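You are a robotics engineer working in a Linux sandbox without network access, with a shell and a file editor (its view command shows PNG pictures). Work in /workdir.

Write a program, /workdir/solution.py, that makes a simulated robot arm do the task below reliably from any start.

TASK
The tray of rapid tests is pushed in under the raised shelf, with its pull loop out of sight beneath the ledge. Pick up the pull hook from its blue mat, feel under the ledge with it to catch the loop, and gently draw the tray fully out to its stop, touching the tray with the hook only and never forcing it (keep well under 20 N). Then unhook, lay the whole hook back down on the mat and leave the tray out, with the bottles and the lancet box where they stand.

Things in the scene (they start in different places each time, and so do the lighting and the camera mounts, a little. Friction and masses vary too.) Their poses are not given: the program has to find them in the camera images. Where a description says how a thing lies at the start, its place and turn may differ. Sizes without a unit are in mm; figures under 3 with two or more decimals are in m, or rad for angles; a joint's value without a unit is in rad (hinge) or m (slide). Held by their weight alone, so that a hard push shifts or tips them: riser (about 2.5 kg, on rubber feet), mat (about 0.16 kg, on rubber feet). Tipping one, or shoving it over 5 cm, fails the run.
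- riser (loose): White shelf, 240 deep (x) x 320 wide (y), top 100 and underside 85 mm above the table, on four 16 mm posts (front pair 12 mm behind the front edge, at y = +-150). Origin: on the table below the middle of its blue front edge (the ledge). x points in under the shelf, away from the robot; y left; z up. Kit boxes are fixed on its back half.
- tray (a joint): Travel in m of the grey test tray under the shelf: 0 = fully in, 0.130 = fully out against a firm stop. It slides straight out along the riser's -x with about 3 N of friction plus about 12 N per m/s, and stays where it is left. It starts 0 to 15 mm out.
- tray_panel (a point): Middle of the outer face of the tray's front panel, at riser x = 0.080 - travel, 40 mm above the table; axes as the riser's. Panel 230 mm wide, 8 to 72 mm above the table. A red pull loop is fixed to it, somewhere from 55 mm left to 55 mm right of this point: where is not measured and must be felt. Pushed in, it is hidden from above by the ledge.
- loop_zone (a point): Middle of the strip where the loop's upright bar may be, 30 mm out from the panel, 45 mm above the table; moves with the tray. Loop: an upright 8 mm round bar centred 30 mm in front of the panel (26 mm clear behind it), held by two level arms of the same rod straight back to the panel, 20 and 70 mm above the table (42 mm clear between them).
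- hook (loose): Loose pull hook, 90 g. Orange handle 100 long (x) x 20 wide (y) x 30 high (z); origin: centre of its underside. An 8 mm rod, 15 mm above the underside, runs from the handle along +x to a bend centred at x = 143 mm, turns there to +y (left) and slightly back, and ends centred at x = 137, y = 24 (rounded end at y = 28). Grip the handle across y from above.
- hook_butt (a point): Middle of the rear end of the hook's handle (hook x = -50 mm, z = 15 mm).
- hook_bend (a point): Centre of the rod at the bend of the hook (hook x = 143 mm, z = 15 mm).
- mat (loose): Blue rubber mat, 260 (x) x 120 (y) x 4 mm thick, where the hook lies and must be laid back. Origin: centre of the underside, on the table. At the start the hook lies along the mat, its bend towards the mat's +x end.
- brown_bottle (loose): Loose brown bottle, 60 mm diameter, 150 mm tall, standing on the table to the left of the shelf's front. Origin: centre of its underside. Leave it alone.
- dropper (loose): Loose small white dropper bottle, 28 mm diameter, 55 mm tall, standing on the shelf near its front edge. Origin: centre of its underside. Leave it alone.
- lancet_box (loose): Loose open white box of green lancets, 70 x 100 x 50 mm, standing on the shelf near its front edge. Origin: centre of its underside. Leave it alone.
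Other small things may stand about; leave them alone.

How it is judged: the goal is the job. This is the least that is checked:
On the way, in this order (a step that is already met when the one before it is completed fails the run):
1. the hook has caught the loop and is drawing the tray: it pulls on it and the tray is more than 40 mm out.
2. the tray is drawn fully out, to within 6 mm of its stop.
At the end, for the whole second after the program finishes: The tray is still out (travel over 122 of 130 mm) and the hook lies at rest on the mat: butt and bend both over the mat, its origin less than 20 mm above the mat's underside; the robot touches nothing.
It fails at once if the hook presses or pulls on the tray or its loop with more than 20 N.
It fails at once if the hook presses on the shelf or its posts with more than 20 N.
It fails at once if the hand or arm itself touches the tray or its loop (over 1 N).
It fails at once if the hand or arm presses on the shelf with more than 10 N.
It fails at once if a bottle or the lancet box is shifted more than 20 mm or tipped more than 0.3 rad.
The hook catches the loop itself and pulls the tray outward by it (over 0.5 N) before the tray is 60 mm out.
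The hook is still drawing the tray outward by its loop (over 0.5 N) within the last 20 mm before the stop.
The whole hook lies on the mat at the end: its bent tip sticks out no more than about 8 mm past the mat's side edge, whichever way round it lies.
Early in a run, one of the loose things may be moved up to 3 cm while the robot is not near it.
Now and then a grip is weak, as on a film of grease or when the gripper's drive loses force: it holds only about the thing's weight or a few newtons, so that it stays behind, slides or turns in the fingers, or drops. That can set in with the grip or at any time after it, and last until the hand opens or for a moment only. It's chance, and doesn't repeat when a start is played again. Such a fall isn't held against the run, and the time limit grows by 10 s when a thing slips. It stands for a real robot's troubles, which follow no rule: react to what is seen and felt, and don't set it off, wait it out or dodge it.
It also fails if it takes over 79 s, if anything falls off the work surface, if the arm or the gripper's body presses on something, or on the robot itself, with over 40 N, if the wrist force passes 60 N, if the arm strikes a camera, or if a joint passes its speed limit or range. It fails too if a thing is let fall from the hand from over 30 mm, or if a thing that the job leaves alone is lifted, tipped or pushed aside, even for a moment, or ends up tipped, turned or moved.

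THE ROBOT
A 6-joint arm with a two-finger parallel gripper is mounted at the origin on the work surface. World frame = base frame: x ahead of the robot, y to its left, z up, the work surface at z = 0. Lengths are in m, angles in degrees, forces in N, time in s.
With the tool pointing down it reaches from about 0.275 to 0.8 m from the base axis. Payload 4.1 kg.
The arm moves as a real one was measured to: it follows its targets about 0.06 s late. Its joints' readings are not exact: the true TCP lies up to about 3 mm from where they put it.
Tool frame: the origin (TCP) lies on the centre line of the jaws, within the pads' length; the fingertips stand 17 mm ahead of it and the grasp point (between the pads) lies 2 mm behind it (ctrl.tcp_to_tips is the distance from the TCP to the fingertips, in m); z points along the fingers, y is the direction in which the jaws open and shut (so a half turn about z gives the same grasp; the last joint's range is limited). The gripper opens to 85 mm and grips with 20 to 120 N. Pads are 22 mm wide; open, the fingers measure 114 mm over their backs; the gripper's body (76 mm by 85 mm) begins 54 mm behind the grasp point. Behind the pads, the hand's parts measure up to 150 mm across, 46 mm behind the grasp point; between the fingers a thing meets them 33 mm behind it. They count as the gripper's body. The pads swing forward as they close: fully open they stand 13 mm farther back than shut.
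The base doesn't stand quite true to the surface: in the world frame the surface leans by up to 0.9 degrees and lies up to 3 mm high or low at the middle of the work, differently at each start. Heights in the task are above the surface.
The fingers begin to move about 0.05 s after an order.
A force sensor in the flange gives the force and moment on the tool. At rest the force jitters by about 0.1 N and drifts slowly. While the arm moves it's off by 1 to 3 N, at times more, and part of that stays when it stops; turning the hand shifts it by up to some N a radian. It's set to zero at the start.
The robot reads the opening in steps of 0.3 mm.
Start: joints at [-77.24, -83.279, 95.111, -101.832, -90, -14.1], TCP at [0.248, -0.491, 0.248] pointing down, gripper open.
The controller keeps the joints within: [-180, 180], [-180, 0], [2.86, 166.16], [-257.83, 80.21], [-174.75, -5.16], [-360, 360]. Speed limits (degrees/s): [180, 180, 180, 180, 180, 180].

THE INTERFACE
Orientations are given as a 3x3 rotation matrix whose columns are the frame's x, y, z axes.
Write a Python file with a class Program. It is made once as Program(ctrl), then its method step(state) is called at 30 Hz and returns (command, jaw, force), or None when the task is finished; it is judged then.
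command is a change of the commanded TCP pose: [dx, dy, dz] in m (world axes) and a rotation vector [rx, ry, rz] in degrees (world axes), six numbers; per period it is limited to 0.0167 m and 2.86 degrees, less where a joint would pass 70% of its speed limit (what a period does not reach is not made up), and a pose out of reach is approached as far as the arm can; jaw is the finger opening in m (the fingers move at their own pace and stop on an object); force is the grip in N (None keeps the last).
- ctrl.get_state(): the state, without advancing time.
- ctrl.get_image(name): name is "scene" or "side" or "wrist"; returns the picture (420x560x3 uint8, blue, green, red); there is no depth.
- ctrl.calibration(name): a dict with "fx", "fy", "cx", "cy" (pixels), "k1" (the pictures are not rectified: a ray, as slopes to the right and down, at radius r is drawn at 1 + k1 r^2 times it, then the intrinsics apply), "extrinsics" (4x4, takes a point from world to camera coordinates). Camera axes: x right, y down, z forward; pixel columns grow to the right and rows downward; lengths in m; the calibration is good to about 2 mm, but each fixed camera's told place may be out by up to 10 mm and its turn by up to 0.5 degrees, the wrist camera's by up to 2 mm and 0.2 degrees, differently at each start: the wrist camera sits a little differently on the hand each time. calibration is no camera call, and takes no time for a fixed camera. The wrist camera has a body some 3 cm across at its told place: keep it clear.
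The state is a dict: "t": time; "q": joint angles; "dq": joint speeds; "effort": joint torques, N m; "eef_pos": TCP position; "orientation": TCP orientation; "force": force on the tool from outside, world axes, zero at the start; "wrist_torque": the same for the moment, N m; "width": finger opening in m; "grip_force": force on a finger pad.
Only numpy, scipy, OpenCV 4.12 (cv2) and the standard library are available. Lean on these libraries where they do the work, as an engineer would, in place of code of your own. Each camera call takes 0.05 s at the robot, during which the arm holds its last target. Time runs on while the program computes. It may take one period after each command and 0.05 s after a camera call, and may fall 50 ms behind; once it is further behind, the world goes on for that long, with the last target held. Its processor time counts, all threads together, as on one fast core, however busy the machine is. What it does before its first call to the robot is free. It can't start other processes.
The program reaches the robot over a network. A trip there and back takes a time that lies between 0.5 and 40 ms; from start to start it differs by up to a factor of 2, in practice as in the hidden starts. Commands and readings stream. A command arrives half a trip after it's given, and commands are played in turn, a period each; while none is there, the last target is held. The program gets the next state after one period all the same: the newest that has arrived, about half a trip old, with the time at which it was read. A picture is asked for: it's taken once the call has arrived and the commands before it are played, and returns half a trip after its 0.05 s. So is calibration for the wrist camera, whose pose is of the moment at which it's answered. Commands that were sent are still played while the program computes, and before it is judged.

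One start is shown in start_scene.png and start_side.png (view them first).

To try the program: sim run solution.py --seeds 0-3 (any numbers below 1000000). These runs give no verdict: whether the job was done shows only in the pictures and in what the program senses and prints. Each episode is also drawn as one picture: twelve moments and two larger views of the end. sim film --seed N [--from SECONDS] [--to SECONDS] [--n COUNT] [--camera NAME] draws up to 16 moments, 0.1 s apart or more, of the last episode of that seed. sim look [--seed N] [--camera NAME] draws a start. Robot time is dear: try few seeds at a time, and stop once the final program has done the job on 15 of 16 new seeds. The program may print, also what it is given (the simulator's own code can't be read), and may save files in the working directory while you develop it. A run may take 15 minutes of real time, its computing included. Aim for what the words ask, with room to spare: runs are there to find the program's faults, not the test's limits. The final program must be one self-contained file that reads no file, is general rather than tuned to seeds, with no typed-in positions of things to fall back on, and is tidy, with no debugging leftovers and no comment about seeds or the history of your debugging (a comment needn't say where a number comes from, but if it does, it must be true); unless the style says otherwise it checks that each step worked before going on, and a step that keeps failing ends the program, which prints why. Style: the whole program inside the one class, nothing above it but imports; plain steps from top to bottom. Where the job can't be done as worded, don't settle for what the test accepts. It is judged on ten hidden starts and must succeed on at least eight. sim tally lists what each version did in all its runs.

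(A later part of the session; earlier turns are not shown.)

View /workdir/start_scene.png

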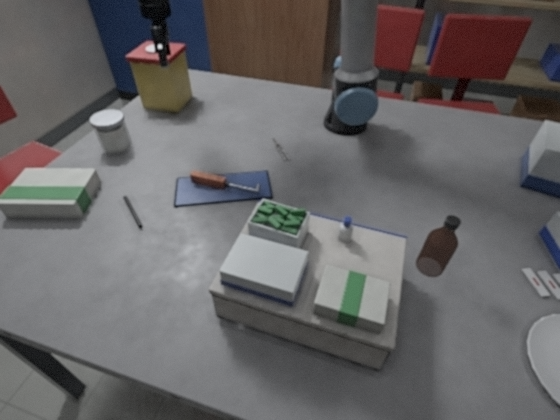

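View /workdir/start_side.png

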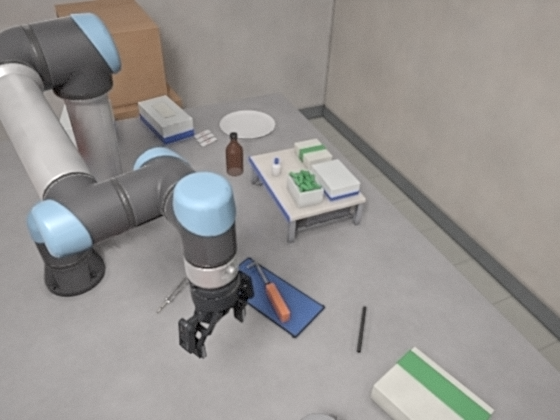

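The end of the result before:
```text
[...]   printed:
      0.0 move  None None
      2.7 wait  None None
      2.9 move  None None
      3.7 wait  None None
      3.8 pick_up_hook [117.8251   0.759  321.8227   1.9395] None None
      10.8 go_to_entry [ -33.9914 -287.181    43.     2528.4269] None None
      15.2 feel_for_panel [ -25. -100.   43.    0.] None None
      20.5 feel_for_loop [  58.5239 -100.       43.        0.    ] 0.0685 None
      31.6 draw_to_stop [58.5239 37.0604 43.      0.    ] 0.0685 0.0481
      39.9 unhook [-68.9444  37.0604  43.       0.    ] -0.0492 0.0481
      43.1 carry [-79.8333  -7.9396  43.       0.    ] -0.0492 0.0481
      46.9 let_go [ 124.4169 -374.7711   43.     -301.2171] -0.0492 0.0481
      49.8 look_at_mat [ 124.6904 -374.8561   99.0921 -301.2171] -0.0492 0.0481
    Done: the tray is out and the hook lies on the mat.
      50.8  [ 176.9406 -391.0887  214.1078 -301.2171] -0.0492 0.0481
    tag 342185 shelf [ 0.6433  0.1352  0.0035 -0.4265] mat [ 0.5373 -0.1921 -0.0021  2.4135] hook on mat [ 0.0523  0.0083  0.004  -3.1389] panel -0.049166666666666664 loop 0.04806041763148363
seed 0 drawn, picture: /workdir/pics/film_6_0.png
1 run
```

View /workdir/pics/film_6_0.png

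```bash
cd /workdir; cat > plot.py <<'E'
import pickle,sys,cv2,numpy as np
D=pickle.load(open(f'd/r_{sys.argv[1]}.pk','rb')); L=D['log']
t0,t1=(float(sys.argv[2]),float(sys.argv[3])) if len(sys.argv)>2 else (0,L[-1]['t'])
L=[l for l in L if t0<=l['t']<=t1]
def R(h): c,s=np.cos(h),np.sin(h); return np.array([[c,-s,0],[s,c,0],[0,0,1]])
t=np.array([l['t'] for l in L]); F=np.array([R(-l['hand'][3])@(l['force']-l['zero'][:3]) for l in L]); tip=np.array([l['tip'] for l in L])
W=1800; rows=[]
def panel(ys,lo,hi,step,name):
    im=np.full((300,W,3),255,'u1'); X=((t-t0)/(t1-t0)*(W-1))
    for v in np.arange(lo,hi,step):
        y=int((hi-v)/(hi-lo)*299); cv2.line(im,(0,y),(W,y),(220,220,220)); cv2.putText(im,f'{v:g}',(0,y),0,.4,(0,0,0))
    for v in np.arange(np.ceil(t0),t1,1):
        x=int((v-t0)/(t1-t0)*W); cv2.line(im,(x,0),(x,300),(235,235,235)); cv2.putText(im,f'{v:g}',(x,295),0,.35,(0,0,0))
    for y,c in zip(ys,[(255,0,0),(0,0,255),(0,150,0)]): cv2.polylines(im,[np.int32(np.c_[X,(hi-y)/(hi-lo)*299])],0,c,1,cv2.LINE_AA)
    cv2.putText(im,name,(40,15),0,.5,(0,0,0)); rows.append(im)
panel([F[:,0],tip[:,0]],-6,14,2,'x: force blue, moment red'); panel([F[:,1],tip[:,1]],-6,6,1,'y'); panel([F[:,2]],-4,14,2,'z')
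panel([np.array([l['grip_force'] for l in L]),np.array([l['width']*1000 for l in L])],0,90,10,'grip,width')
cv2.imwrite('m.png',np.vstack(rows))
E
cat > pics.py <<'E'
import pickle,sys,cv2,numpy as np
D=pickle.load(open(f'd/r_{sys.argv[1]}.pk','rb')); P=D['pics']
if len(sys.argv)>2: P=[p for p in P if float(sys.argv[2])<=p['t']<=float(sys.argv[3])]; P=[P[i] for i in sorted(set(np.linspace(0,len(P)-1,12).astype(int)))]
else:
    h=[i for i,p in enumerate(P) if p['held'] and p['n']=='wrist']; keep=set(h[::max(1,len(h)//3)]); P=[p for i,p in enumerate(P) if i not in h or i in keep][:16]
ims=[cv2.putText(p['im'].copy(),f"{p['t']:.1f} {p['ph']}",(5,15),0,.5,(0,255,255)) for p in P]
while len(ims)%4: ims.append(ims[0]*0)
cv2.imwrite('m2.png',np.vstack([np.hstack(ims[i:i+4]) for i in range(0,len(ims),4)]))
E
python3 plot.py 342185; python3 pics.py 342185
```

View /workdir/m.png

View /workdir/m2.png

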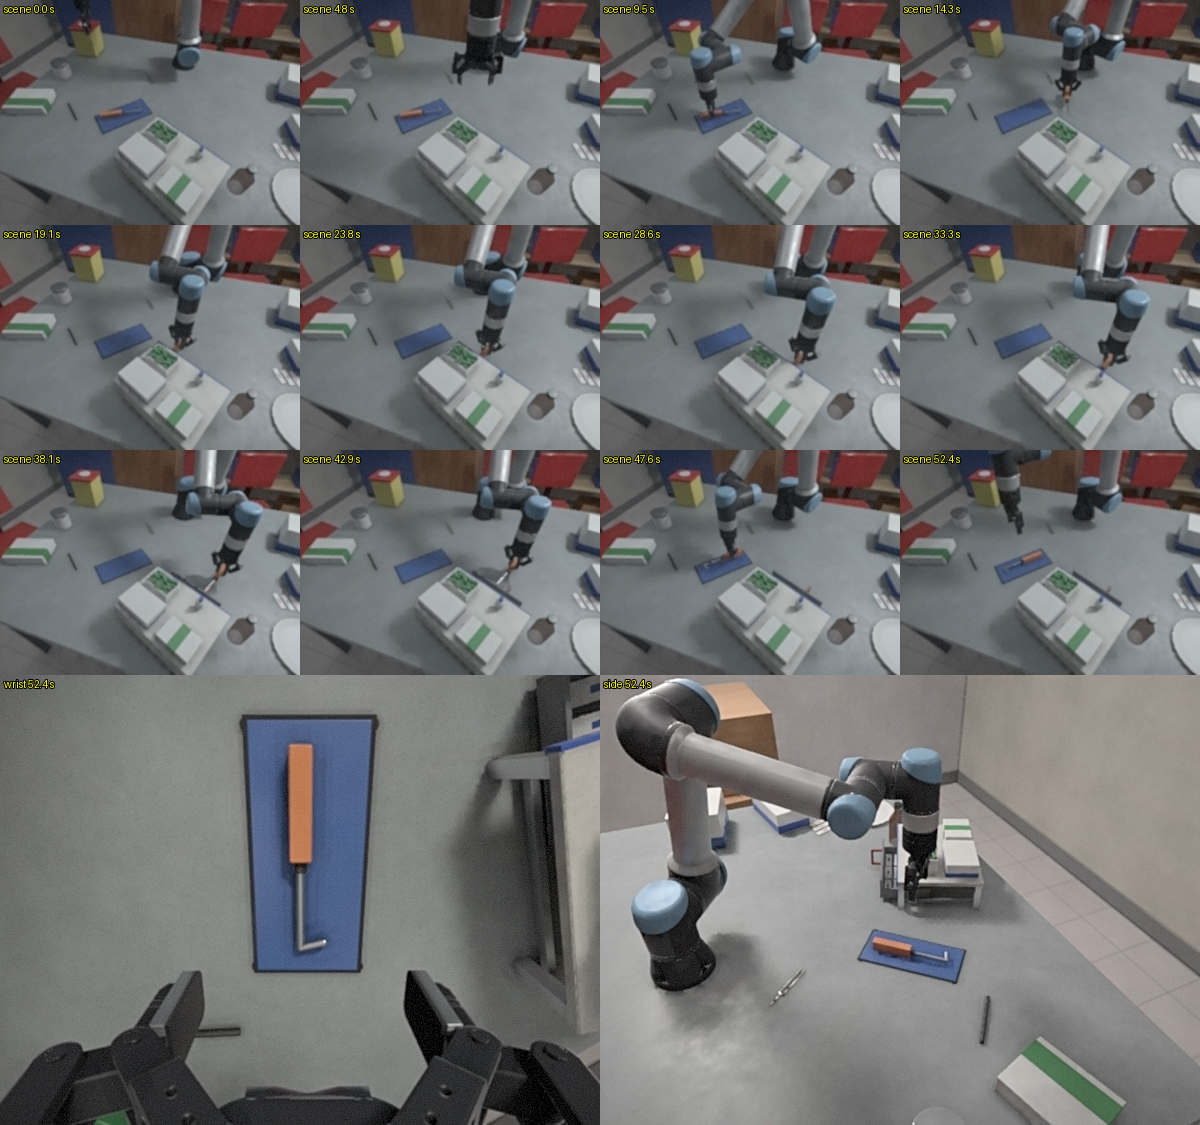

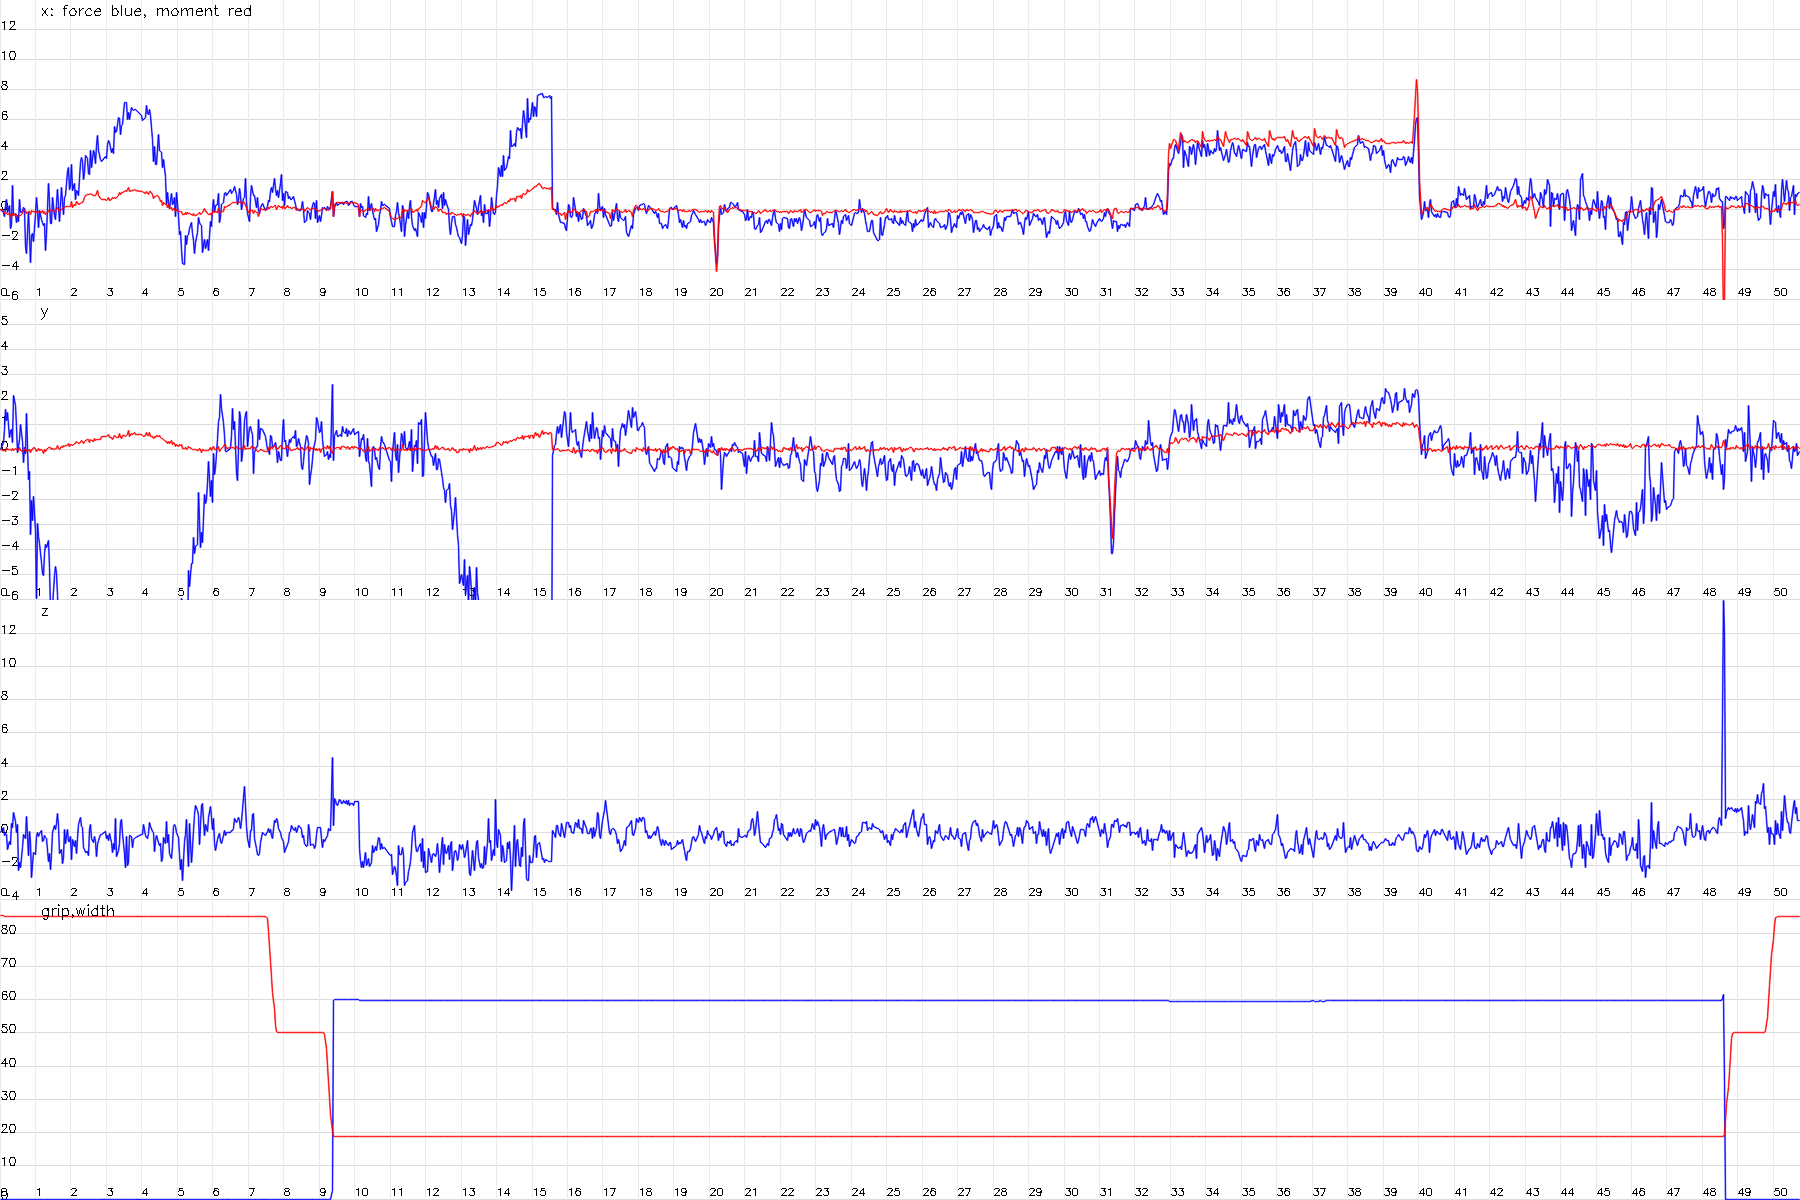

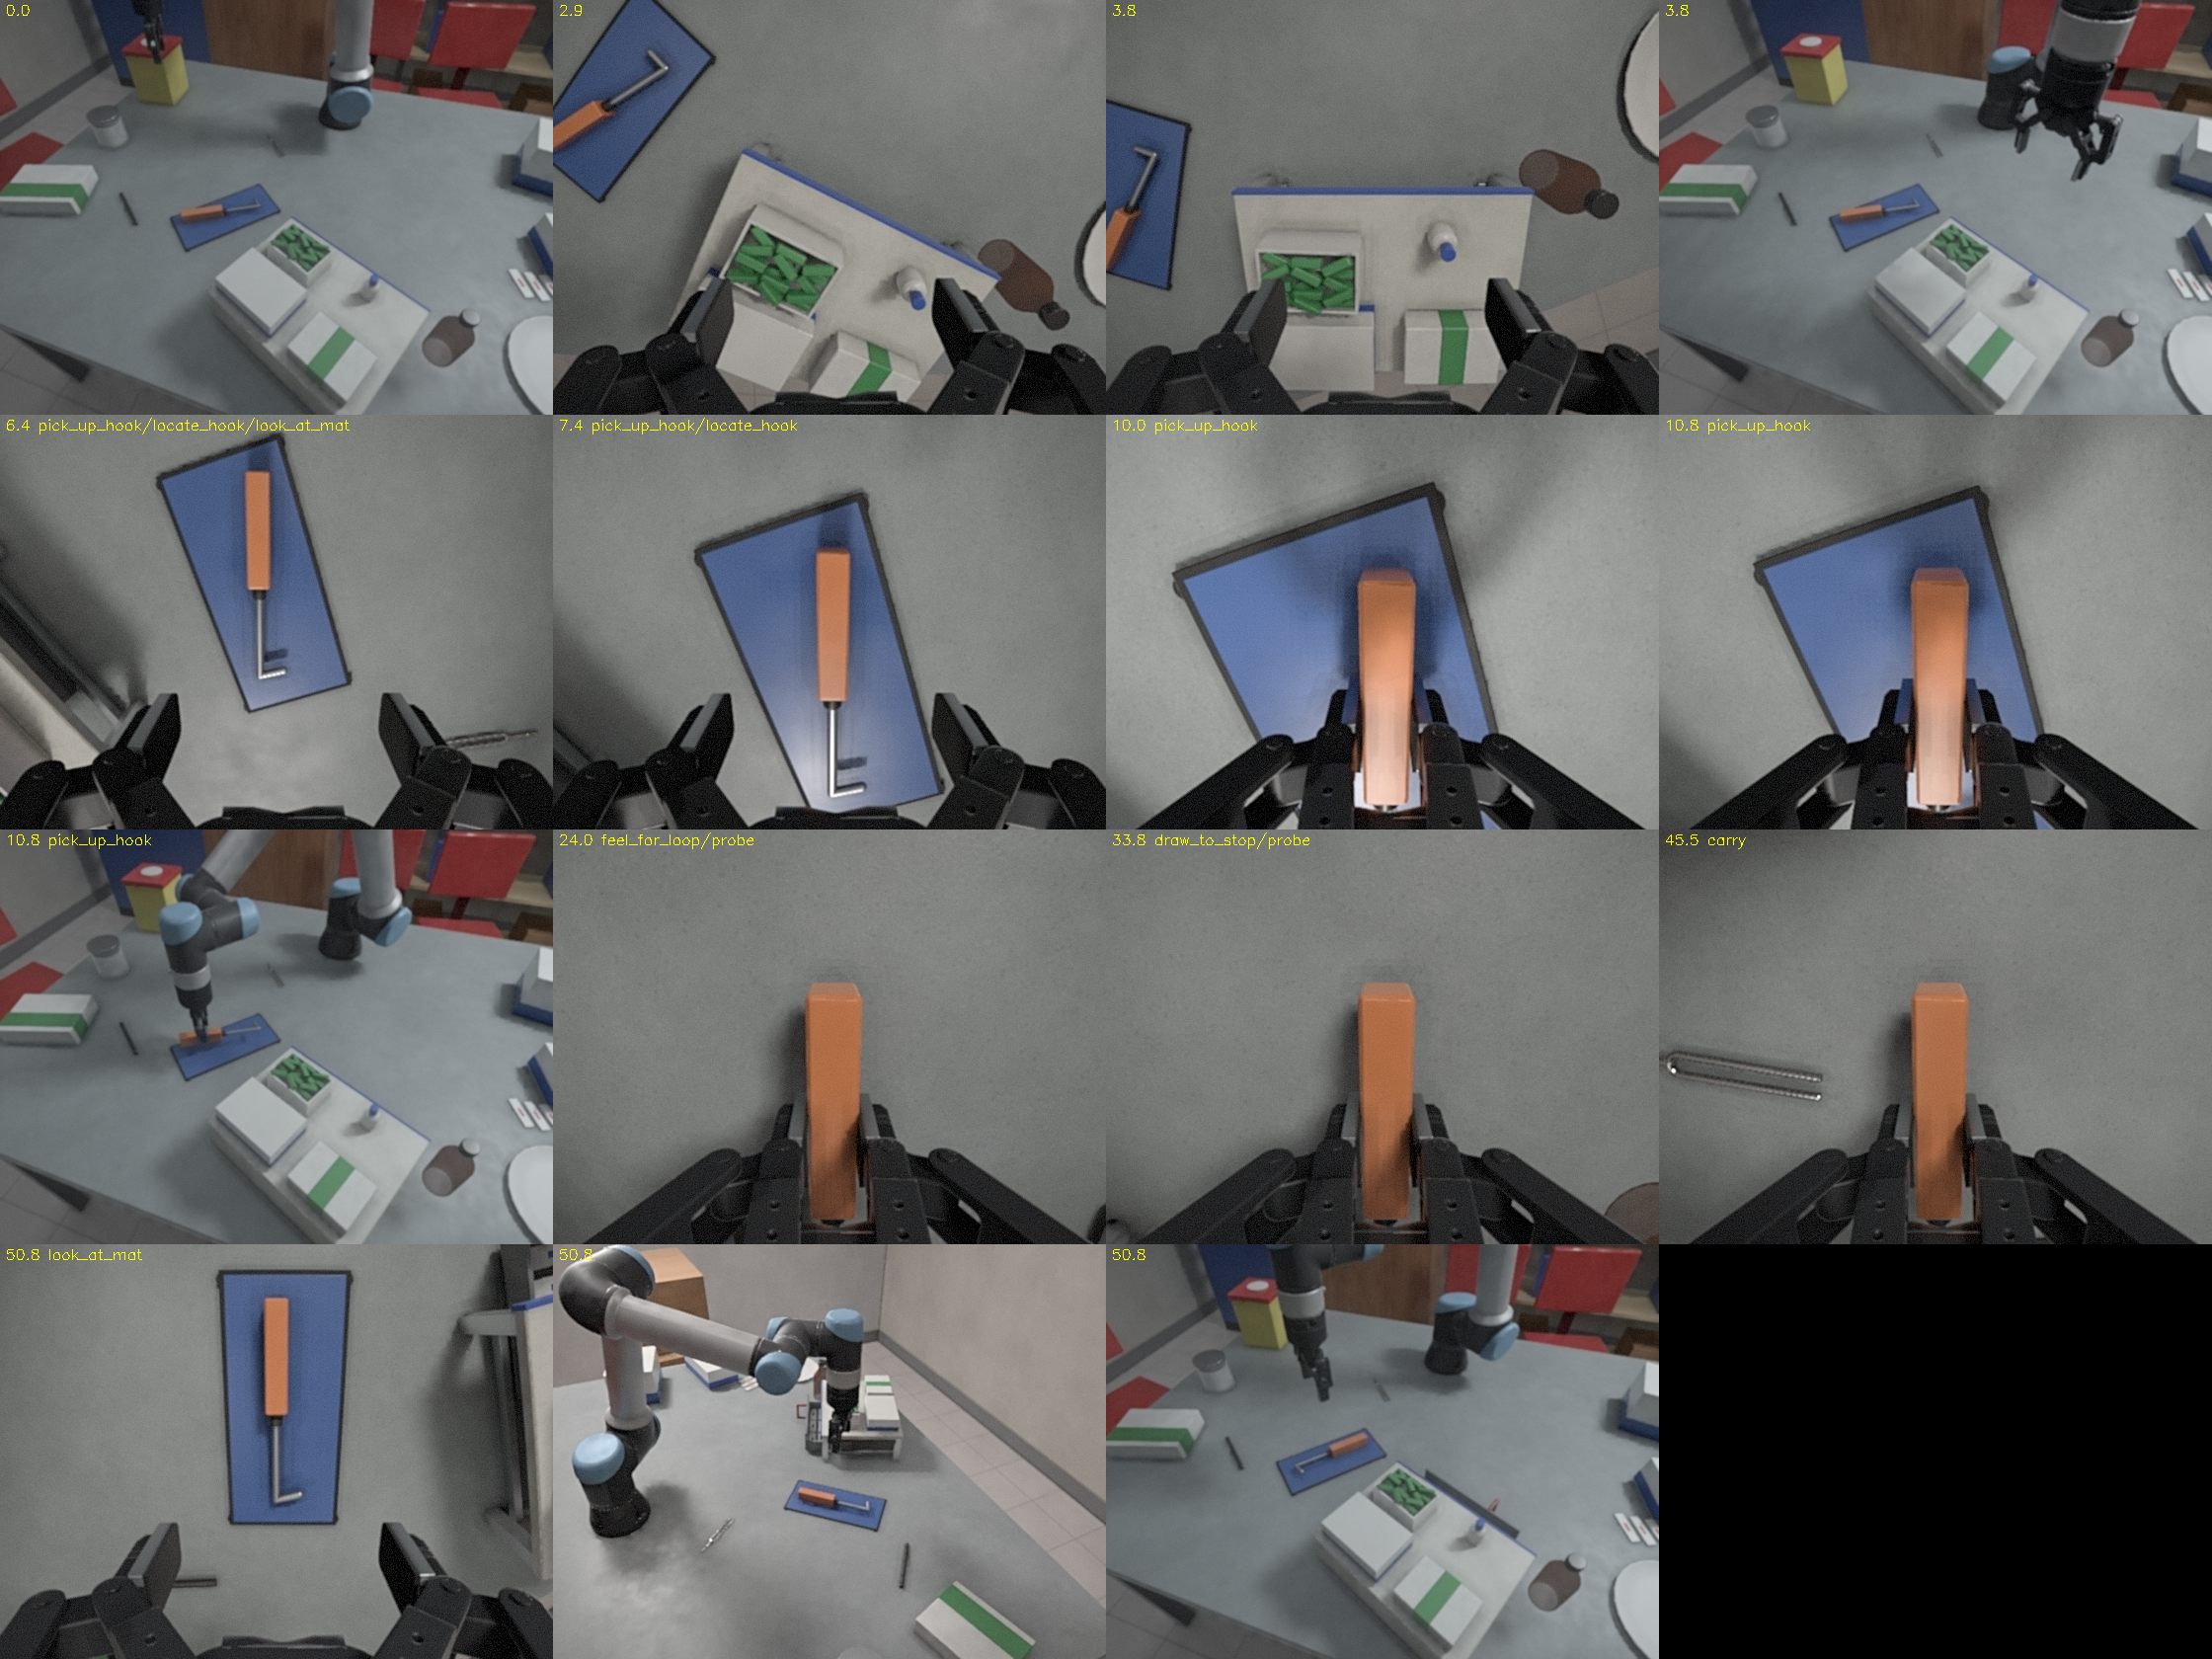

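```bash
cd /workdir; cat > solution.py <<'E'
import itertools

import cv2
import numpy as np
from scipy.optimize import least_squares


class Program:
    """Draws the tray out from under the shelf with the pull hook, then lays the hook back.

    A pose is (x, y, z, heading) in m and rad. The hand always points down, and its heading
    is the way the held hook points, so the wrist camera stays on the side away from the shelf.
    The steps are generators: each yield is the command for one control period.
    """

    class Setback(Exception):
        """A step did not work."""

    PERIOD = 1 / 30
    TRIES = 4

    # The coloured parts, as opposite corners of a box in the thing's own frame.
    HANDLE = ((-0.050, -0.010, 0.0), (0.050, 0.010, 0.030))
    LEDGE = ((-0.002, -0.160, 0.085), (0.002, 0.160, 0.100))
    MAT = ((-0.127, -0.057, 0.003), (0.127, 0.057, 0.004))

    # In the hook's frame.
    GRIP = np.array([0.010, 0.0, 0.023, 0.0])    # the TCP, with the fingertips 6 mm off the ground
    BEND = np.array([0.143, 0.0, 0.015, 0.0])
    EXTREMES = ((-0.050, 0, 0, 0), (0.147, 0, 0, 0), (0.137, 0.028, 0, 0))    # butt, bend, tip
    ROD = 0.004                                  # radius of the hook's rod and of the loop's bar
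    SENSOR_HEIGHT = 0.22                         # of the force sensor above the held rod

    # In the shelf's frame.
    PANEL_NEAREST, PANEL_OUT = 0.065, -0.050     # at the start, and at the stop
    PULL_GAP = 0.020                             # from the bend to the panel while it pulls
    ENTRY_Y = -0.100                             # before the panel, right of anywhere the loop can be
    WORK_Z = 0.043                               # the rod's height, between the loop's arms

    def __init__(self, ctrl):
        self.ctrl = ctrl
        self.state = ctrl.get_state()
        tool_x = self.state["orientation"][:, 0]
        self.hand = np.r_[self.state["eef_pos"], np.arctan2(-tool_x[1], -tool_x[0])]    # as commanded
        self.jaw = 0.085
        self.shelf = self.mat = self.hook = None    # poses in the world
        self.shelf_picture = None                   # scene picture from when the shelf was measured
        self.panel_x = self.loop_y = None           # in the shelf's frame, once felt
        self.tray_out = False
        self.held = None                            # picture rows of the handle's ends, while held
        self.next_grip_check = 0.0
        self.zero = np.zeros(6)
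        self.commands = self.job()

    def step(self, state):
        self.state = state
        return next(self.commands, None)

    # ---------------------------------------------------------------------------- the job

    def job(self):
        for step in (self.find_things, self.measure_shelf, self.measure_mat,
                     self.open_tray, self.lay_hook_back):
            for _ in range(self.TRIES):
                try:
                    yield from step()
                    break
                except self.Setback as why:
                    print(f"{self.state['t']:.1f} s, {step.__name__}: {why}")
                    yield from self.let_go()
            else:
                print(f"Giving up: {step.__name__} failed {self.TRIES} times.")
                return
        print("Done: the tray is out and the hook lies on the mat.")

    def find_things(self):
        """Find the mat, the hook and (by the lancets on it) the shelf roughly."""
        yield from self.wait(self.PERIOD)
        picture, camera = self.picture("scene")
        blue = self.blueness(picture)
        self.mat = self.broadest(self.patches(blue > 0.06, camera, 0.004), "mat")
        handles = [patch for patch in self.patches(blue < -0.08, camera, 0.02)
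                   if np.linalg.norm(patch[0][:2] - self.mat[:2]) < 0.16]
        self.hook = self.point_along_rod(self.broadest(handles, "hook"), picture, camera)
        x, y, _, _ = self.broadest(self.patches(self.greenness(picture) > 0.05, camera, 0.15), "shelf")
        self.shelf = self.compose(np.array([x, y, 0, np.arctan2(y, x)]), (-0.05, 0.05, 0, 0))

    def measure_shelf(self):
        """Look down on the ledge until the hand stands square over its middle."""
        for _ in range(4):
            yield from self.look_from(self.compose(self.shelf, (-0.02, 0, 0.33, 0)))
            before = self.shelf
            self.shelf, whole = self.see_ledge(*self.picture("wrist"))
            if whole and self.agree(before, self.shelf, 0.04):
                self.shelf_picture = self.picture("scene")
                return
        raise self.Setback("cannot see the whole ledge")

    def measure_mat(self):
        picture, camera = yield from self.look_at_mat()
        self.hook = self.point_along_rod(self.hook, picture, camera)

    def open_tray(self):
        """After a setback the hook may already lie behind the loop: then go on from there."""
        yield from self.pick_up_hook()
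        if self.in_loop_zone():
            x, y, z, heading = self.bend()
            yield from self.move_bend((x + 0.0015, y - 0.003, z, heading), 0.03)
        elif self.tray_out:
            return
        else:
            yield from self.go_to_entry()
        yield from self.feel_for_panel()
        yield from self.feel_for_loop()
        yield from self.draw_to_stop()
        yield from self.unhook()

    def pick_up_hook(self):
        yield from self.locate_hook()
        grasp = self.compose(self.hook, self.GRIP)
        self.jaw = 0.050
        yield from self.move(grasp + (0, 0, 0.030, 0))
        yield from self.tare()
        if (yield from self.move(grasp, 0.04, until=lambda: self.force()[2] > 6)):
            raise self.Setback("the fingers came down on something")
        self.jaw = 0.0
        yield from self.wait(0.6)
        if abs(self.state["width"] - 0.020) > 0.004:
            raise self.Setback("the handle is not between the pads")
        self.held = self.see_handle_ends()
        # In the loop the tip may rest on the lower arm, and so stand higher than the handle.
        x, y, _, heading = self.bend()
        z = self.WORK_Z - 0.006 if self.in_loop_zone() else self.WORK_Z
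        yield from self.move_bend((x, y, z, heading), 0.05)
        yield from self.wait(0.1)
        self.check_grip()

    def locate_hook(self):
        """Look down on the hook until the hand stands right over its handle."""
        height = 0.09
        for _ in range(5):
            yield from self.look_from(self.compose(self.hook, self.GRIP + (0, 0, height, 0)))
            seen = self.see_hook(*self.picture("wrist"))
            if seen is None:
                height = 0.25
                continue
            settled = height < 0.1 and self.agree(self.hook, seen, 0.015)
            self.hook, height = seen, 0.09
            if settled:
                return
        raise self.Setback("cannot find the hook")

    def go_to_entry(self):
        """Bring the bend before the panel, to the right of the loop."""
        front = 0.0 if self.panel_x is None else min(0.0, self.panel_x - 0.034)
        y = self.ENTRY_Y if self.loop_y is None else max(self.ENTRY_Y, self.loop_y - 0.045)
        entry = (front - 0.025, y, self.WORK_Z, 0)
        self.follow_shelf()
        yield from self.carry(self.clear_of(self.bend(), front))
        yield from self.carry(entry)
        if self.follow_shelf():
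            yield from self.carry(entry)

    def feel_for_panel(self):
        """Reach in until the bend touches the panel, then stand 6 mm off it."""
        x, y, z, _ = self.bend()
        x = max(x, (self.PANEL_NEAREST if self.panel_x is None else self.panel_x) - self.ROD - 0.010)
        yield from self.tare()
        if (yield from self.probe((x, y, z, 0), 0.03, lambda force: np.hypot(*force) > 2)):
            raise self.Setback("the hook met something on its way in")
        yield from self.tare()
        if not (yield from self.probe((x + 0.035, y, z, 0), 0.008, lambda force: force[0] < -1)):
            raise self.Setback("no panel felt")
        x = self.bend(measured=True)[0]
        self.panel_x = x + self.ROD
        yield from self.move_bend((x - 0.006, y, z, 0), 0.03)

    def feel_for_loop(self):
        """Sweep left along the panel until the rod meets the bar; the tip is then behind it."""
        x, _, z, _ = self.bend()
        yield from self.tare()
        if not (yield from self.probe((x, 0.060, z, 0), 0.018, lambda force: np.hypot(*force) > 1)):
            self.loop_y = None
            raise self.Setback("no loop felt")
        y = self.bend(measured=True)[1]
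        self.loop_y = y + 2 * self.ROD
        yield from self.move_bend((x, y - 0.003, z, 0), 0.03)

    def draw_to_stop(self):
        """Take up the slack, draw the tray, and creep the last centimetre up to the stop."""
        x, y, z, _ = self.bend()
        stop = self.PANEL_OUT - self.PULL_GAP
        yield from self.tare()
        if not (yield from self.probe((x - 0.018, y, z, 0), 0.010, lambda force: force[0] > 1)):
            self.loop_y = None
            raise self.Setback("the hook has not caught the loop")
        try:
            near = min(stop + 0.010, self.bend()[0])
            if (yield from self.probe((near, y, z, 0), 0.025, lambda force: np.hypot(*force) > 8)):
                raise self.Setback("the tray sticks short of its stop")
            if not (yield from self.probe((stop - 0.010, y, z, 0), 0.005, lambda force: force[0] > 6.5)):
                raise self.Setback("no stop felt")
        finally:
            self.panel_x = self.bend()[0] + self.PULL_GAP
        self.tray_out = True

    def unhook(self):
        """Go halfway back to the panel, slide the tip out to the right, and draw away."""
        x, y, z, _ = self.bend()
        yield from self.move_bend((x + 0.010, y, z, 0), 0.03)
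        yield from self.tare()
        self.check_grip()
        for goal in ((x + 0.010, y - 0.034, z, 0), (x - 0.010, y - 0.045, z, 0)):
            if (yield from self.probe(goal, 0.03, lambda force: np.hypot(*force) > 1.5)):
                raise self.Setback("the hook is still caught")

    def lay_hook_back(self):
        """Lay the hook down in the middle of the mat, and look whether all of it is on it."""
        if self.held is None:
            yield from self.pick_up_hook()
        mat = np.r_[self.mat[:3], self.nearest_axis(self.mat[3], self.shelf[3])]
        hook = self.compose(mat, (-0.0485, -0.009, 0, 0))
        above = self.relative(self.shelf, self.compose(hook, self.BEND))
        above[2] = self.WORK_Z
        front = self.PANEL_OUT - 0.015
        for goal in (self.clear_of(self.bend(), front), self.clear_of(above, front), above):
            yield from self.carry(goal)
        yield from self.let_go()
        yield from self.look_at_mat()
        on_mat = self.relative(self.mat, self.hook)
        if any(np.any(np.abs(self.compose(on_mat, point)[:2]) > (0.125, 0.055)) for point in self.EXTREMES):
            raise self.Setback("the hook is not wholly on the mat")

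    def look_at_mat(self):
        """Measure the mat and the hook on it, stepping aside if glare hides either."""
        for aside in (0.0, 0.06, -0.06):
            yield from self.look_from(self.compose(self.hook, (0.06, aside, 0.22, 0)))
            picture, camera = self.picture("wrist")
            mat = self.see_mat(picture, camera)
            if mat is not None:
                self.mat = mat
                hook = self.see_hook(picture, camera)
                if hook is not None:
                    self.hook = hook
                    return picture, camera
        raise self.Setback("cannot see the whole mat and the hook")

    def let_go(self):
        """Set the hook down where it is, if it is still in the hand, and raise the open hand."""
        if self.held is not None:
            self.held = None
            self.hook = self.compose(self.hand, -self.GRIP)
            self.hook[2] = self.ground(self.hook)
            if self.state["width"] > 0.012:
                yield from self.tare()
                for height, speed in ((0.006, 0.025), (-0.004, 0.008)):
                    goal = self.compose(self.hook, self.GRIP + (0, 0, height, 0))
                    if (yield from self.move(goal, speed, until=lambda: self.force()[2] > 5)):
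                        break
        self.jaw = 0.050
        yield from self.wait(0.4)
        yield from self.move(np.r_[self.hand[:2], max(self.hand[2], 0.11), self.hand[3]])
        self.jaw = 0.085

    # ---------------------------------------------------------------------------- moving

    def command(self, change=(0, 0, 0, 0)):
        self.hand = self.hand + change
        yield np.r_[change[:3], 0, 0, np.degrees(change[3])], self.jaw, 50.0
        if self.held is not None and self.state["width"] < 0.012:
            raise self.Setback("the hook has dropped")

    def wait(self, seconds):
        for _ in range(round(seconds / self.PERIOD)):
            yield from self.command()

    def move(self, goal, speed=0.3, until=None, lead=np.zeros(4)):
        """Move the hand's point `lead` straight to `goal`. True if `until` stopped it early."""
        start = self.compose(self.hand, lead)
        way = goal - start
        length = max(np.linalg.norm(way[:3]), abs(way[3]) * 0.22)    # a radian counts as 0.22 m
        acceleration = 0.6 if speed > 0.1 else 0.2
        done = pace = 0.0
        while done < length:
            pace = min(speed, pace + acceleration * self.PERIOD, np.sqrt(2 * acceleration * (length - done)))
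            done = min(length, done + pace * self.PERIOD)
            yield from self.command(self.compose(start + way * done / length, -lead) - self.hand)
            if until and until():
                return True
        return False

    def look_from(self, pose):
        yield from self.move(pose)
        yield from self.wait(0.15)

    def move_bend(self, goal, speed, until=None):
        """Move the held hook's bend straight to a pose in the shelf's frame."""
        return (yield from self.move(self.compose(self.shelf, goal), speed, until, self.BEND - self.GRIP))

    def carry(self, goal):
        yield from self.move_bend(goal, 0.2)
        self.check_grip()

    def probe(self, goal, speed, contact):
        """Move the bend slowly, watching the grip. True if `contact` at the bend stopped it."""
        def felt():
            if contact(self.bend_force()) or np.linalg.norm(self.force()) > 12:
                return True
            if self.state["t"] > self.next_grip_check:
                self.check_grip()
            return False

        return (yield from self.move_bend(goal, speed, felt))

    def bend(self, measured=False):
        """Pose of the held hook's bend in the shelf's frame."""
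        hand = np.r_[self.state["eef_pos"], self.hand[3]] if measured else self.hand
        return self.relative(self.shelf, self.compose(hand, self.BEND - self.GRIP))

    def clear_of(self, bend, front):
        """The pose `bend`, drawn back until hook and hand can turn before the line x = `front`."""
        hand_behind = (self.BEND - self.GRIP)[0] * np.cos(bend[3])
        return np.r_[min(bend[0], front - 0.025, front - 0.09 + hand_behind), bend[1:]]

    def in_loop_zone(self):
        x, y, _, _ = self.bend()
        return self.panel_x is not None and x > self.panel_x - 0.030 and abs(y) < 0.11

    # ---------------------------------------------------------------------------- feeling

    def wrench(self):
        return np.r_[self.state["force"], self.state["wrist_torque"]]

    def tare(self):
        yield from self.wait(0.17)
        readings = []
        for _ in range(3):
            yield from self.command()
            readings.append(self.wrench())
        self.zero = np.mean(readings, axis=0)

    def force(self):
        return (self.wrench() - self.zero)[:3]

    def bend_force(self):
        """Force on the bend along and across the hook, from the moments: they are far less noisy."""
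        moment = self.turn(-self.hand[3]) @ (self.wrench() - self.zero)[3:]
        return np.array([-moment[1] / self.SENSOR_HEIGHT, moment[2] / (self.BEND - self.GRIP)[0]])

    def check_grip(self):
        """Sliding moves both ends of the handle in the picture, drooping mainly the front one."""
        self.next_grip_check = self.state["t"] + 0.6
        if np.any(np.abs(self.see_handle_ends() - self.held) > (6, 4)):
            raise self.Setback("the hook has slipped in the fingers")

    # ---------------------------------------------------------------------------- seeing

    def picture(self, name):
        return self.ctrl.get_image(name), self.ctrl.calibration(name)

    def see_handle_ends(self):
        """Picture rows of the held handle's butt (where orange begins) and front (where dark begins)."""
        picture = self.ctrl.get_image("wrist")
        rows, columns = picture.shape[:2]
        blue, _, red = picture[:, columns // 2 - 8:columns // 2 + 8].mean(axis=1).T
        orange = np.convolve(red - blue > 0.2 * (red + blue), np.ones(20), "valid") == 20
        start = rows * 3 // 4
        return np.array([orange.argmax(), start + np.argmin(red[start + 3:] - red[start:-3])])

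    def see_ledge(self, picture, camera):
        """Pose of the shelf from its blue ledge, and whether the whole ledge was in sight."""
        strips = []
        for outline in self.outlines(self.blueness(picture) > 0.045):
            pose, length, width = self.rectangle(self.on_plane(outline, camera, 0.095))
            if length > 0.15 and width < 0.03:
                strips.append((length, pose, outline))
        if not strips:
            raise self.Setback("no ledge in sight")
        length, pose, outline = max(strips, key=lambda strip: strip[0])
        pose[3] = self.nearest_axis(pose[3] + np.pi / 2, self.shelf[3])
        if abs(length - 0.320) > 0.015:
            return pose, False
        return self.fit_box(self.LEDGE, pose, outline, camera, height_doubt=0.01), True

    def see_mat(self, picture, camera):
        pieces = []    # the hook may cut the blue in two
        for outline in self.outlines(self.blueness(picture) > 0.04):
            pose, _, width = self.rectangle(self.on_plane(outline, camera, 0.004))
            if width > 0.015 and np.linalg.norm(pose[:2] - self.mat[:2]) < 0.12:
                pieces.append(outline)
        if not pieces:
            return None
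        filled = np.zeros(picture.shape[:2], np.uint8)
        cv2.fillConvexPoly(filled, np.int32(cv2.convexHull(np.vstack(pieces))), 1)
        outline = self.outlines(filled)[0]
        pose, length, width = self.rectangle(self.on_plane(outline, camera, 0.004))
        if abs(length - 0.254) > 0.012 or abs(width - 0.114) > 0.012:
            return None
        return self.fit_box(self.MAT, pose, outline, camera, height_doubt=0.01)

    def see_hook(self, picture, camera):
        """Pose of the hook from its orange handle, pointing about the way it last did."""
        handles = []
        for outline in self.outlines(self.blueness(picture) < -0.05):
            pose, length, width = self.rectangle(self.on_plane(outline, camera, 0.025))
            if 0.08 < length < 0.13 and 0.012 < width < 0.05:
                pose[2:] = self.ground(pose), self.nearest_axis(pose[3], self.hook[3])
                handles.append((np.linalg.norm(pose[:2] - self.hook[:2]), pose, outline))
        if not handles:
            return None
        _, pose, outline = min(handles, key=lambda handle: handle[0])
        return self.fit_box(self.HANDLE, pose, outline, camera, height_doubt=1e-5)

    def point_along_rod(self, hook, picture, camera):
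        """The pose `hook` or its half turn, whichever has the grey rod ahead of it on the blue mat."""
        blue = self.blueness(picture)

        def rod_contrast(pose):
            right, middle, left = self.top_view(blue, camera, pose, np.arange(0.06, 0.14, 0.002),
                                                (-0.012, 0, 0.012), 0.018)
            return np.mean(np.maximum(left, right) - middle)

        hook = max((hook, hook + (0, 0, 0, np.pi)), key=rod_contrast)
        return np.r_[hook[:3], (hook[3] + 2.8) % (2 * np.pi) - 2.8]    # within the last joint's range

    def follow_shelf(self):
        """True, with the shelf's pose corrected, if the scene camera shows that it has been moved."""
        pitch = 0.002
        xs, ys = np.arange(-0.05, 0.30, pitch), np.arange(-0.22, 0.22, pitch)
        now = self.picture("scene")
        old, new = (self.top_view(cv2.cvtColor(picture, cv2.COLOR_BGR2GRAY), camera, self.shelf, xs, ys, 0.12)
                    for picture, camera in (self.shelf_picture, now))
        on_shelf = (np.abs(ys)[:, None] < 0.17) & (xs > 0.0) & (xs < 0.25)
        corners = cv2.goodFeaturesToTrack(old, 80, 0.02, 8, mask=np.uint8(on_shelf))
        moved, tracked, _ = cv2.calcOpticalFlowPyrLK(old, new, corners, None)
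        before, after = (points[tracked > 0] * pitch + (xs[0], ys[0]) for points in (corners, moved))
        motion, _ = cv2.estimateAffinePartial2D(before, after, ransacReprojThreshold=0.002)
        if motion is None:
            raise self.Setback("the shelf is lost from sight")
        shift = np.r_[motion[:, 2], 0, np.arctan2(motion[1, 0], motion[0, 0])]
        if np.linalg.norm(shift[:2]) < 0.004 and abs(shift[3]) < 0.02:
            return False
        self.shelf, self.shelf_picture = self.compose(self.shelf, shift), now
        return True

    def ground(self, pose):
        """Height of the mat or of the table under a pose."""
        if np.all(np.abs(self.relative(self.mat, pose)[:2]) < (0.13, 0.06)):
            return self.mat[2] + 0.004
        to_mat, to_shelf = (np.linalg.norm(pose[:2] - thing[:2]) for thing in (self.mat, self.shelf))
        return np.average((self.shelf[2], self.mat[2]), weights=(to_mat, to_shelf))

    def patches(self, mask, camera, height):
        """Rectangles round the patches of `mask` within the arm's reach, taken to lie at `height`."""
        pitch = 0.003
        xs, ys = np.arange(0.2, 0.8, pitch), np.arange(-0.6, 0.6, pitch)
        view = self.top_view(np.uint8(mask), camera, np.zeros(4), xs, ys, height)
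        view[np.hypot(xs, ys[:, None]) > 0.8] = 0
        view = cv2.morphologyEx(view, cv2.MORPH_CLOSE, np.ones((3, 3), np.uint8))
        return [self.rectangle(outline * pitch + (xs[0], ys[0])) for outline in self.outlines(view)]

    def broadest(self, patches, name):
        if not patches:
            raise self.Setback(f"no {name} in sight")
        return max(patches, key=lambda patch: patch[2])[0]

    def fit_box(self, box, pose, outline, camera, height_doubt):
        """Refine a pose so that the box's silhouette, give or take a blur, matches an outline."""
        corners = np.array(list(itertools.product(*zip(*box))))
        seen = self.slopes(outline[::2], camera)

        def misfit(guess):
            points = self.project(corners, guess, camera)
            hull = points[cv2.convexHull(np.float32(points), returnPoints=False)[:, 0]]
            normals = (np.roll(hull, -1, axis=0) - hull)[:, ::-1] * (1, -1)
            normals /= np.linalg.norm(normals, axis=1, keepdims=True)
            outside = (seen @ normals.T - (hull * normals).sum(axis=1)).max(axis=1)
            return np.r_[outside * camera["fx"] - guess[4], (guess[2] - pose[2]) / height_doubt]

        return least_squares(misfit, np.r_[pose, 0.0], loss="soft_l1", max_nfev=25, ftol=1e-4,
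                             x_scale=(0.001, 0.001, 0.002, 0.01, 1)).x[:4]

    def blueness(self, picture):
        """Positive for blue, negative for orange, zero for the table's grey."""
        blue, _, red, brightness = self.balanced(picture)
        return (blue - red) / brightness

    def greenness(self, picture):
        blue, green, red, brightness = self.balanced(picture)
        return (green - np.maximum(blue, red)) / brightness

    @staticmethod
    def balanced(picture):
        """The channels with the table as 1, and a brightness that is capped against glare."""
        table = np.float32(np.median(picture[::10, ::10].reshape(-1, 3), axis=0))
        blue, green, red = (channel / grey for channel, grey
                            in zip(cv2.split(cv2.GaussianBlur(picture, (3, 3), 0)), table))
        return blue, green, red, np.minimum(blue + green + red, 3) + 0.5

    @staticmethod
    def outlines(mask):
        contours, _ = cv2.findContours(np.uint8(mask), cv2.RETR_EXTERNAL, cv2.CHAIN_APPROX_NONE)
        return [np.float32(contour[:, 0]) for contour in contours if cv2.contourArea(contour) > 100]

    @staticmethod
    def rectangle(points):
        """Pose (along the long side), length and width of the rectangle round some points."""
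        centre, size, angle = cv2.minAreaRect(np.float32(points))
        heading = np.radians(angle if size[0] > size[1] else angle + 90)
        return np.r_[centre, 0.0, heading], max(size), min(size)

    # ---------------------------------------------------------------------------- geometry

    @staticmethod
    def slopes(pixels, camera):
        """Slopes of the rays through some pixels."""
        matrix = np.array([[camera["fx"], 0, camera["cx"]], [0, camera["fy"], camera["cy"]], [0, 0, 1]])
        return cv2.undistortPoints(pixels[:, None], matrix, np.r_[camera["k1"], 0, 0, 0])[:, 0]

    def project(self, points, frame, camera):
        """Slopes of the rays to points given in `frame`."""
        points = points @ self.turn(frame[3]).T + frame[:3]
        points = points @ camera["extrinsics"][:3, :3].T + camera["extrinsics"][:3, 3]
        return points[..., :2] / points[..., 2:]

    def on_plane(self, pixels, camera, height):
        """Where the rays through some pixels meet a level plane."""
        to_world = np.linalg.inv(camera["extrinsics"])
        rays = np.c_[self.slopes(pixels, camera), np.ones(len(pixels))] @ to_world[:3, :3].T
        return to_world[:2, 3] + rays[:, :2] * (height - to_world[2, 3]) / rays[:, 2:]

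    def top_view(self, image, camera, frame, xs, ys, height):
        """The image resampled on a level grid in `frame`: columns xs, rows ys."""
        slopes = self.project(np.dstack(np.broadcast_arrays(*np.meshgrid(xs, ys), height)), frame, camera)
        slopes *= 1 + camera["k1"] * (slopes ** 2).sum(axis=2, keepdims=True)
        pixels = slopes * (camera["fx"], camera["fy"]) + (camera["cx"], camera["cy"])
        return cv2.remap(image, np.float32(pixels), None, cv2.INTER_LINEAR)

    @staticmethod
    def turn(heading):
        cos, sin = np.cos(heading), np.sin(heading)
        return np.array([[cos, -sin, 0], [sin, cos, 0], [0, 0, 1]])

    def compose(self, frame, pose):
        """World pose of a pose given in `frame`."""
        return np.r_[frame[:3] + self.turn(frame[3]) @ pose[:3], frame[3] + pose[3]]

    def relative(self, frame, pose):
        """A world pose, given in `frame`."""
        return np.r_[self.turn(-frame[3]) @ (pose[:3] - frame[:3]), pose[3] - frame[3]]

    @staticmethod
    def agree(one, other, distance):
        return np.linalg.norm(one[:2] - other[:2]) < distance and abs(one[3] - other[3]) < 0.2

    @staticmethod
    def nearest_axis(heading, wanted):
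        """`heading` turned by half turns to come nearest to `wanted`."""
        return wanted + (heading - wanted + np.pi / 2) % np.pi - np.pi / 2
E
cat > devtail.py <<'E'


import pickle, time, sys, os
_Base = Program
class _Ctrl:
    def __init__(s, c, owner): s.c=c; s.o=owner; s.tcp_to_tips=c.tcp_to_tips
    def get_state(s): return s.c.get_state()
    def calibration(s, n):
        k=s.c.calibration(n); s.o.pics[-1]['k']=k; return k
    def get_image(s, n):
        im=s.c.get_image(n); s.o.pics.append(dict(n=n,im=im,t=s.o.state['t'],ph=s.o.ph,hand=s.o.hand.copy(),held=s.o.held is not None)); return im
class Program(_Base):
    def __init__(s, ctrl):
        np.set_printoptions(precision=4,suppress=True,linewidth=200)
        s.pics=[]; s.log=[]; s.last=None; s.ph=''; s.ends=[]; s.marks=[]
        s.tag=str(int(ctrl.calibration('scene')['fx']*1000)); s.t_ph=0; s.inj=list(INJECT.get(s.tag,[])); s.inj_until=-1
        _Base.__init__(s,_Ctrl(ctrl,s))
    def see_handle_ends(s):
        e=_Base.see_handle_ends(s)
        if s.held is not None: s.ends.append(e-s.held)
        else: print('   grip rows',e)
        if s.held is not None and np.any(np.abs(e-s.held)>(6,4)): print('   ends moved',e-s.held,s.ph)
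        return e
    def follow_shelf(s):
        a=s.shelf.copy(); r=_Base.follow_shelf(s)
        if r: print('   shelf moved',s.relative(a,s.shelf))
        return r
    def step(s, st):
        r=_Base.step(s,st)
        g=s.commands; names=[]
        while g is not None and g.gi_frame is not None: names.append(g.gi_code.co_name); g=g.gi_yieldfrom
        names=[n for n in names[1:] if n not in('move','move_bend','command','wait','look_from')]
        s.ph='/'.join(names)
        top=names[1] if len(names)>1 else names[0] if names else ''
        if top!=s.last:
            s.marks.append(f"{top[-5:]}@{st['t']:.0f}"); s.last=top; s.t_ph=st['t']
        if r is not None and s.inj and top==s.inj[0][0] and st['t']-s.t_ph>s.inj[0][1]:
            _,_,s.inj_jaw,dur=s.inj.pop(0); s.inj_until=st['t']+dur; print(f"   inject {st['t']:.1f} {top} {s.inj_jaw}")
        if r is not None and st['t']<s.inj_until:
            if r[1]>0.01: s.inj_until=-1
            else: r=(r[0],s.inj_jaw,r[2])
        s.log.append(dict(st,ph=s.ph,hand=s.hand.copy(),zero=s.zero.copy(),tip=s.bend_force(),bend=s.bend() if s.shelf is not None else np.zeros(4)))
        if r is None:
            print(' '.join(s.marks))
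            print('tag',s.tag,'shelf',s.shelf,'mat',s.mat,'hook on mat',s.relative(s.mat,s.hook))
            def ph(n): return [l for l in s.log if n in l['ph']]
            try:
                d=np.array([l['tip'] for l in ph('draw_to')+ph('unhook')])
                print('panel touch x %.4f stop %.4f loop %.4f'%(max(l['bend'][0] for l in ph('_panel'))+.004,s.panel_x,s.loop_y),'| N: panel %.1f bar %.1f drag %.1f peak %.1f side %.1f'%(-min(l['tip'][0] for l in ph('_panel')[20:]),-min(l['tip'][1] for l in ph('_loop')[10:]),np.median(d[:,0]),d[:,0].max(),abs(d[:,1]).max()),'ends',np.min(s.ends,0),np.max(s.ends,0))
            except Exception as e: print(e)
            for n in ('side','scene'): s.picture(n)
            pickle.dump(dict(log=s.log,pics=s.pics,shelf=s.shelf,mat=s.mat,hook=s.hook),open(f'd/r_{s.tag}.pk','wb'))
        return r
INJECT={}
E
sed -i 's/0.18/0.22/' plot.py; cat solution.py devtail.py > dev.py; sim run dev.py --seeds 1-4
```

```text
seed 1: ran (45.86 s, 0.13 s of it while the program computed)
  peaks (forces smoothed over 0.04 s; joint_speed as a share of its limit): {'wrist_N': 8.28, 'joint_speed': 0.46}
  printed:
       grip rows [147 386]
    Done: the tray is out and the hook lies on the mat.
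    hings@0 shelf@0 t_mat@3 _hook@5 entry@9 panel@12 _loop@19 _stop@25 nhook@34 carry@37 et_go@40 t_mat@43 @44
    tag 342185 shelf [ 0.6106  0.1498 -0.0019  0.0014] mat [ 0.5256 -0.2921 -0.0019  1.9597] hook on mat [ 0.0485  0.0114  0.004  -3.1349]
    panel touch x 0.0758 stop -0.0505 loop -0.0043 | N: panel 3.4 bar 3.0 drag 3.9 peak 7.7 side 1.1 ends [-2  0] [2 1]
seed 2: ran (70.44 s, 0.09 s of it while the program computed)
  peaks (forces smoothed over 0.04 s; joint_speed as a share of its limit): {'wrist_N': 13.25, 'joint_speed': 0.54}
  printed:
       grip rows [152 400]
       ends moved [  1 -18] open_tray/go_to_entry/carry
    11.5 s, open_tray: the hook has slipped in the fingers
       grip rows [149 400]
       ends moved [  2 -11] open_tray/pick_up_hook
    17.8 s, open_tray: the hook has slipped in the fingers
       grip rows [149 400]
       ends moved [  1 -13] open_tray/go_to_entry/carry
    27.8 s, open_tray: the hook has slipped in the fingers
       grip rows [152 383]
    Done: the tray is out and the hook lies on the mat.
    hings@0 shelf@0 t_mat@4 _hook@6 entry@10 tare@11 et_go@12 _hook@14 tare@18 et_go@18 _hook@21 entry@25 tare@28 et_go@28 _hook@31 entry@34 panel@35 _loop@41 _stop@49 nhook@58 carry@61 et_go@65 t_mat@68 @69
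    tag 342185 shelf [ 0.6037  0.0435  0.0003 -0.3793] mat [ 0.494  -0.2866 -0.0052  2.2716] hook on mat [ 0.0522  0.0089  0.004  -3.1374]
    panel touch x 0.0723 stop -0.0503 loop 0.0278 | N: panel 3.5 bar 4.3 drag 3.5 peak 8.2 side 0.7 ends [ -5 -18] [2 0]
seed 3: ran (55.75 s, 0.08 s of it while the program computed)
  peaks (forces smoothed over 0.04 s; joint_speed as a share of its limit): {'wrist_N': 7.01, 'joint_speed': 0.49}
  printed:
       grip rows [151 384]
       ends moved [ 0 14] open_tray/draw_to_stop/probe
    32.6 s, open_tray: the hook has slipped in the fingers
       grip rows [149 392]
    Done: the tray is out and the hook lies on the mat.
    hings@0 shelf@0 t_mat@4 _hook@5 entry@10 panel@12 _loop@19 _stop@25 tare@33 et_go@33 _hook@35 _tray@38 panel@39 _loop@41 _stop@42 nhook@45 carry@48 et_go@50 t_mat@53 @54
    tag 342185 shelf [ 0.5889  0.0614 -0.0004  0.2896] mat [ 0.4572 -0.2451 -0.0057  2.0015] hook on mat [ 0.0475  0.0112  0.004  -3.1528]
    panel touch x 0.0816 stop -0.0482 loop -0.0025 | N: panel 3.4 bar 4.0 drag 3.2 peak 7.7 side 0.9 ends [0 0] [ 2 14]
seed 4: ran (59.18 s, 0.09 s of it while the program computed)
  peaks (forces smoothed over 0.04 s; joint_speed as a share of its limit): {'wrist_N': 10.03, 'joint_speed': 0.56}
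  printed:
       grip rows [152 382]
       ends moved [-7  0] open_tray/go_to_entry/carry
    12.7 s, open_tray: the hook has slipped in the fingers
       grip rows [147 387]
       ends moved [8 0] lay_hook_back/carry
    45.9 s, lay_hook_back: the hook has slipped in the fingers
       grip rows [154 384]
    Done: the tray is out and the hook lies on the mat.
    hings@0 shelf@0 t_mat@3 _hook@6 entry@10 tare@13 et_go@13 _hook@16 entry@19 panel@19 _loop@25 _stop@31 nhook@40 carry@43 tare@46 et_go@46 _hook@49 carry@52 et_go@54 t_mat@57 @58
    tag 342185 shelf [ 0.6199  0.0286 -0.0017 -0.0326] mat [ 0.5256 -0.3031 -0.0001  2.2197] hook on mat [ 0.0501  0.0075  0.004  -3.1379]
    panel touch x 0.0707 stop -0.0508 loop -0.0104 | N: panel 3.3 bar 1.9 drag 3.8 peak 8.0 side 1.3 ends [-7 -1] [8 0]
seed 1 drawn, picture: /workdir/pics/film_10_1.png
seed 2 drawn, picture: /workdir/pics/film_10_2.png
seed 3 drawn, picture: /workdir/pics/film_10_3.png
seed 4 drawn, picture: /workdir/pics/film_10_4.png
4 run
```

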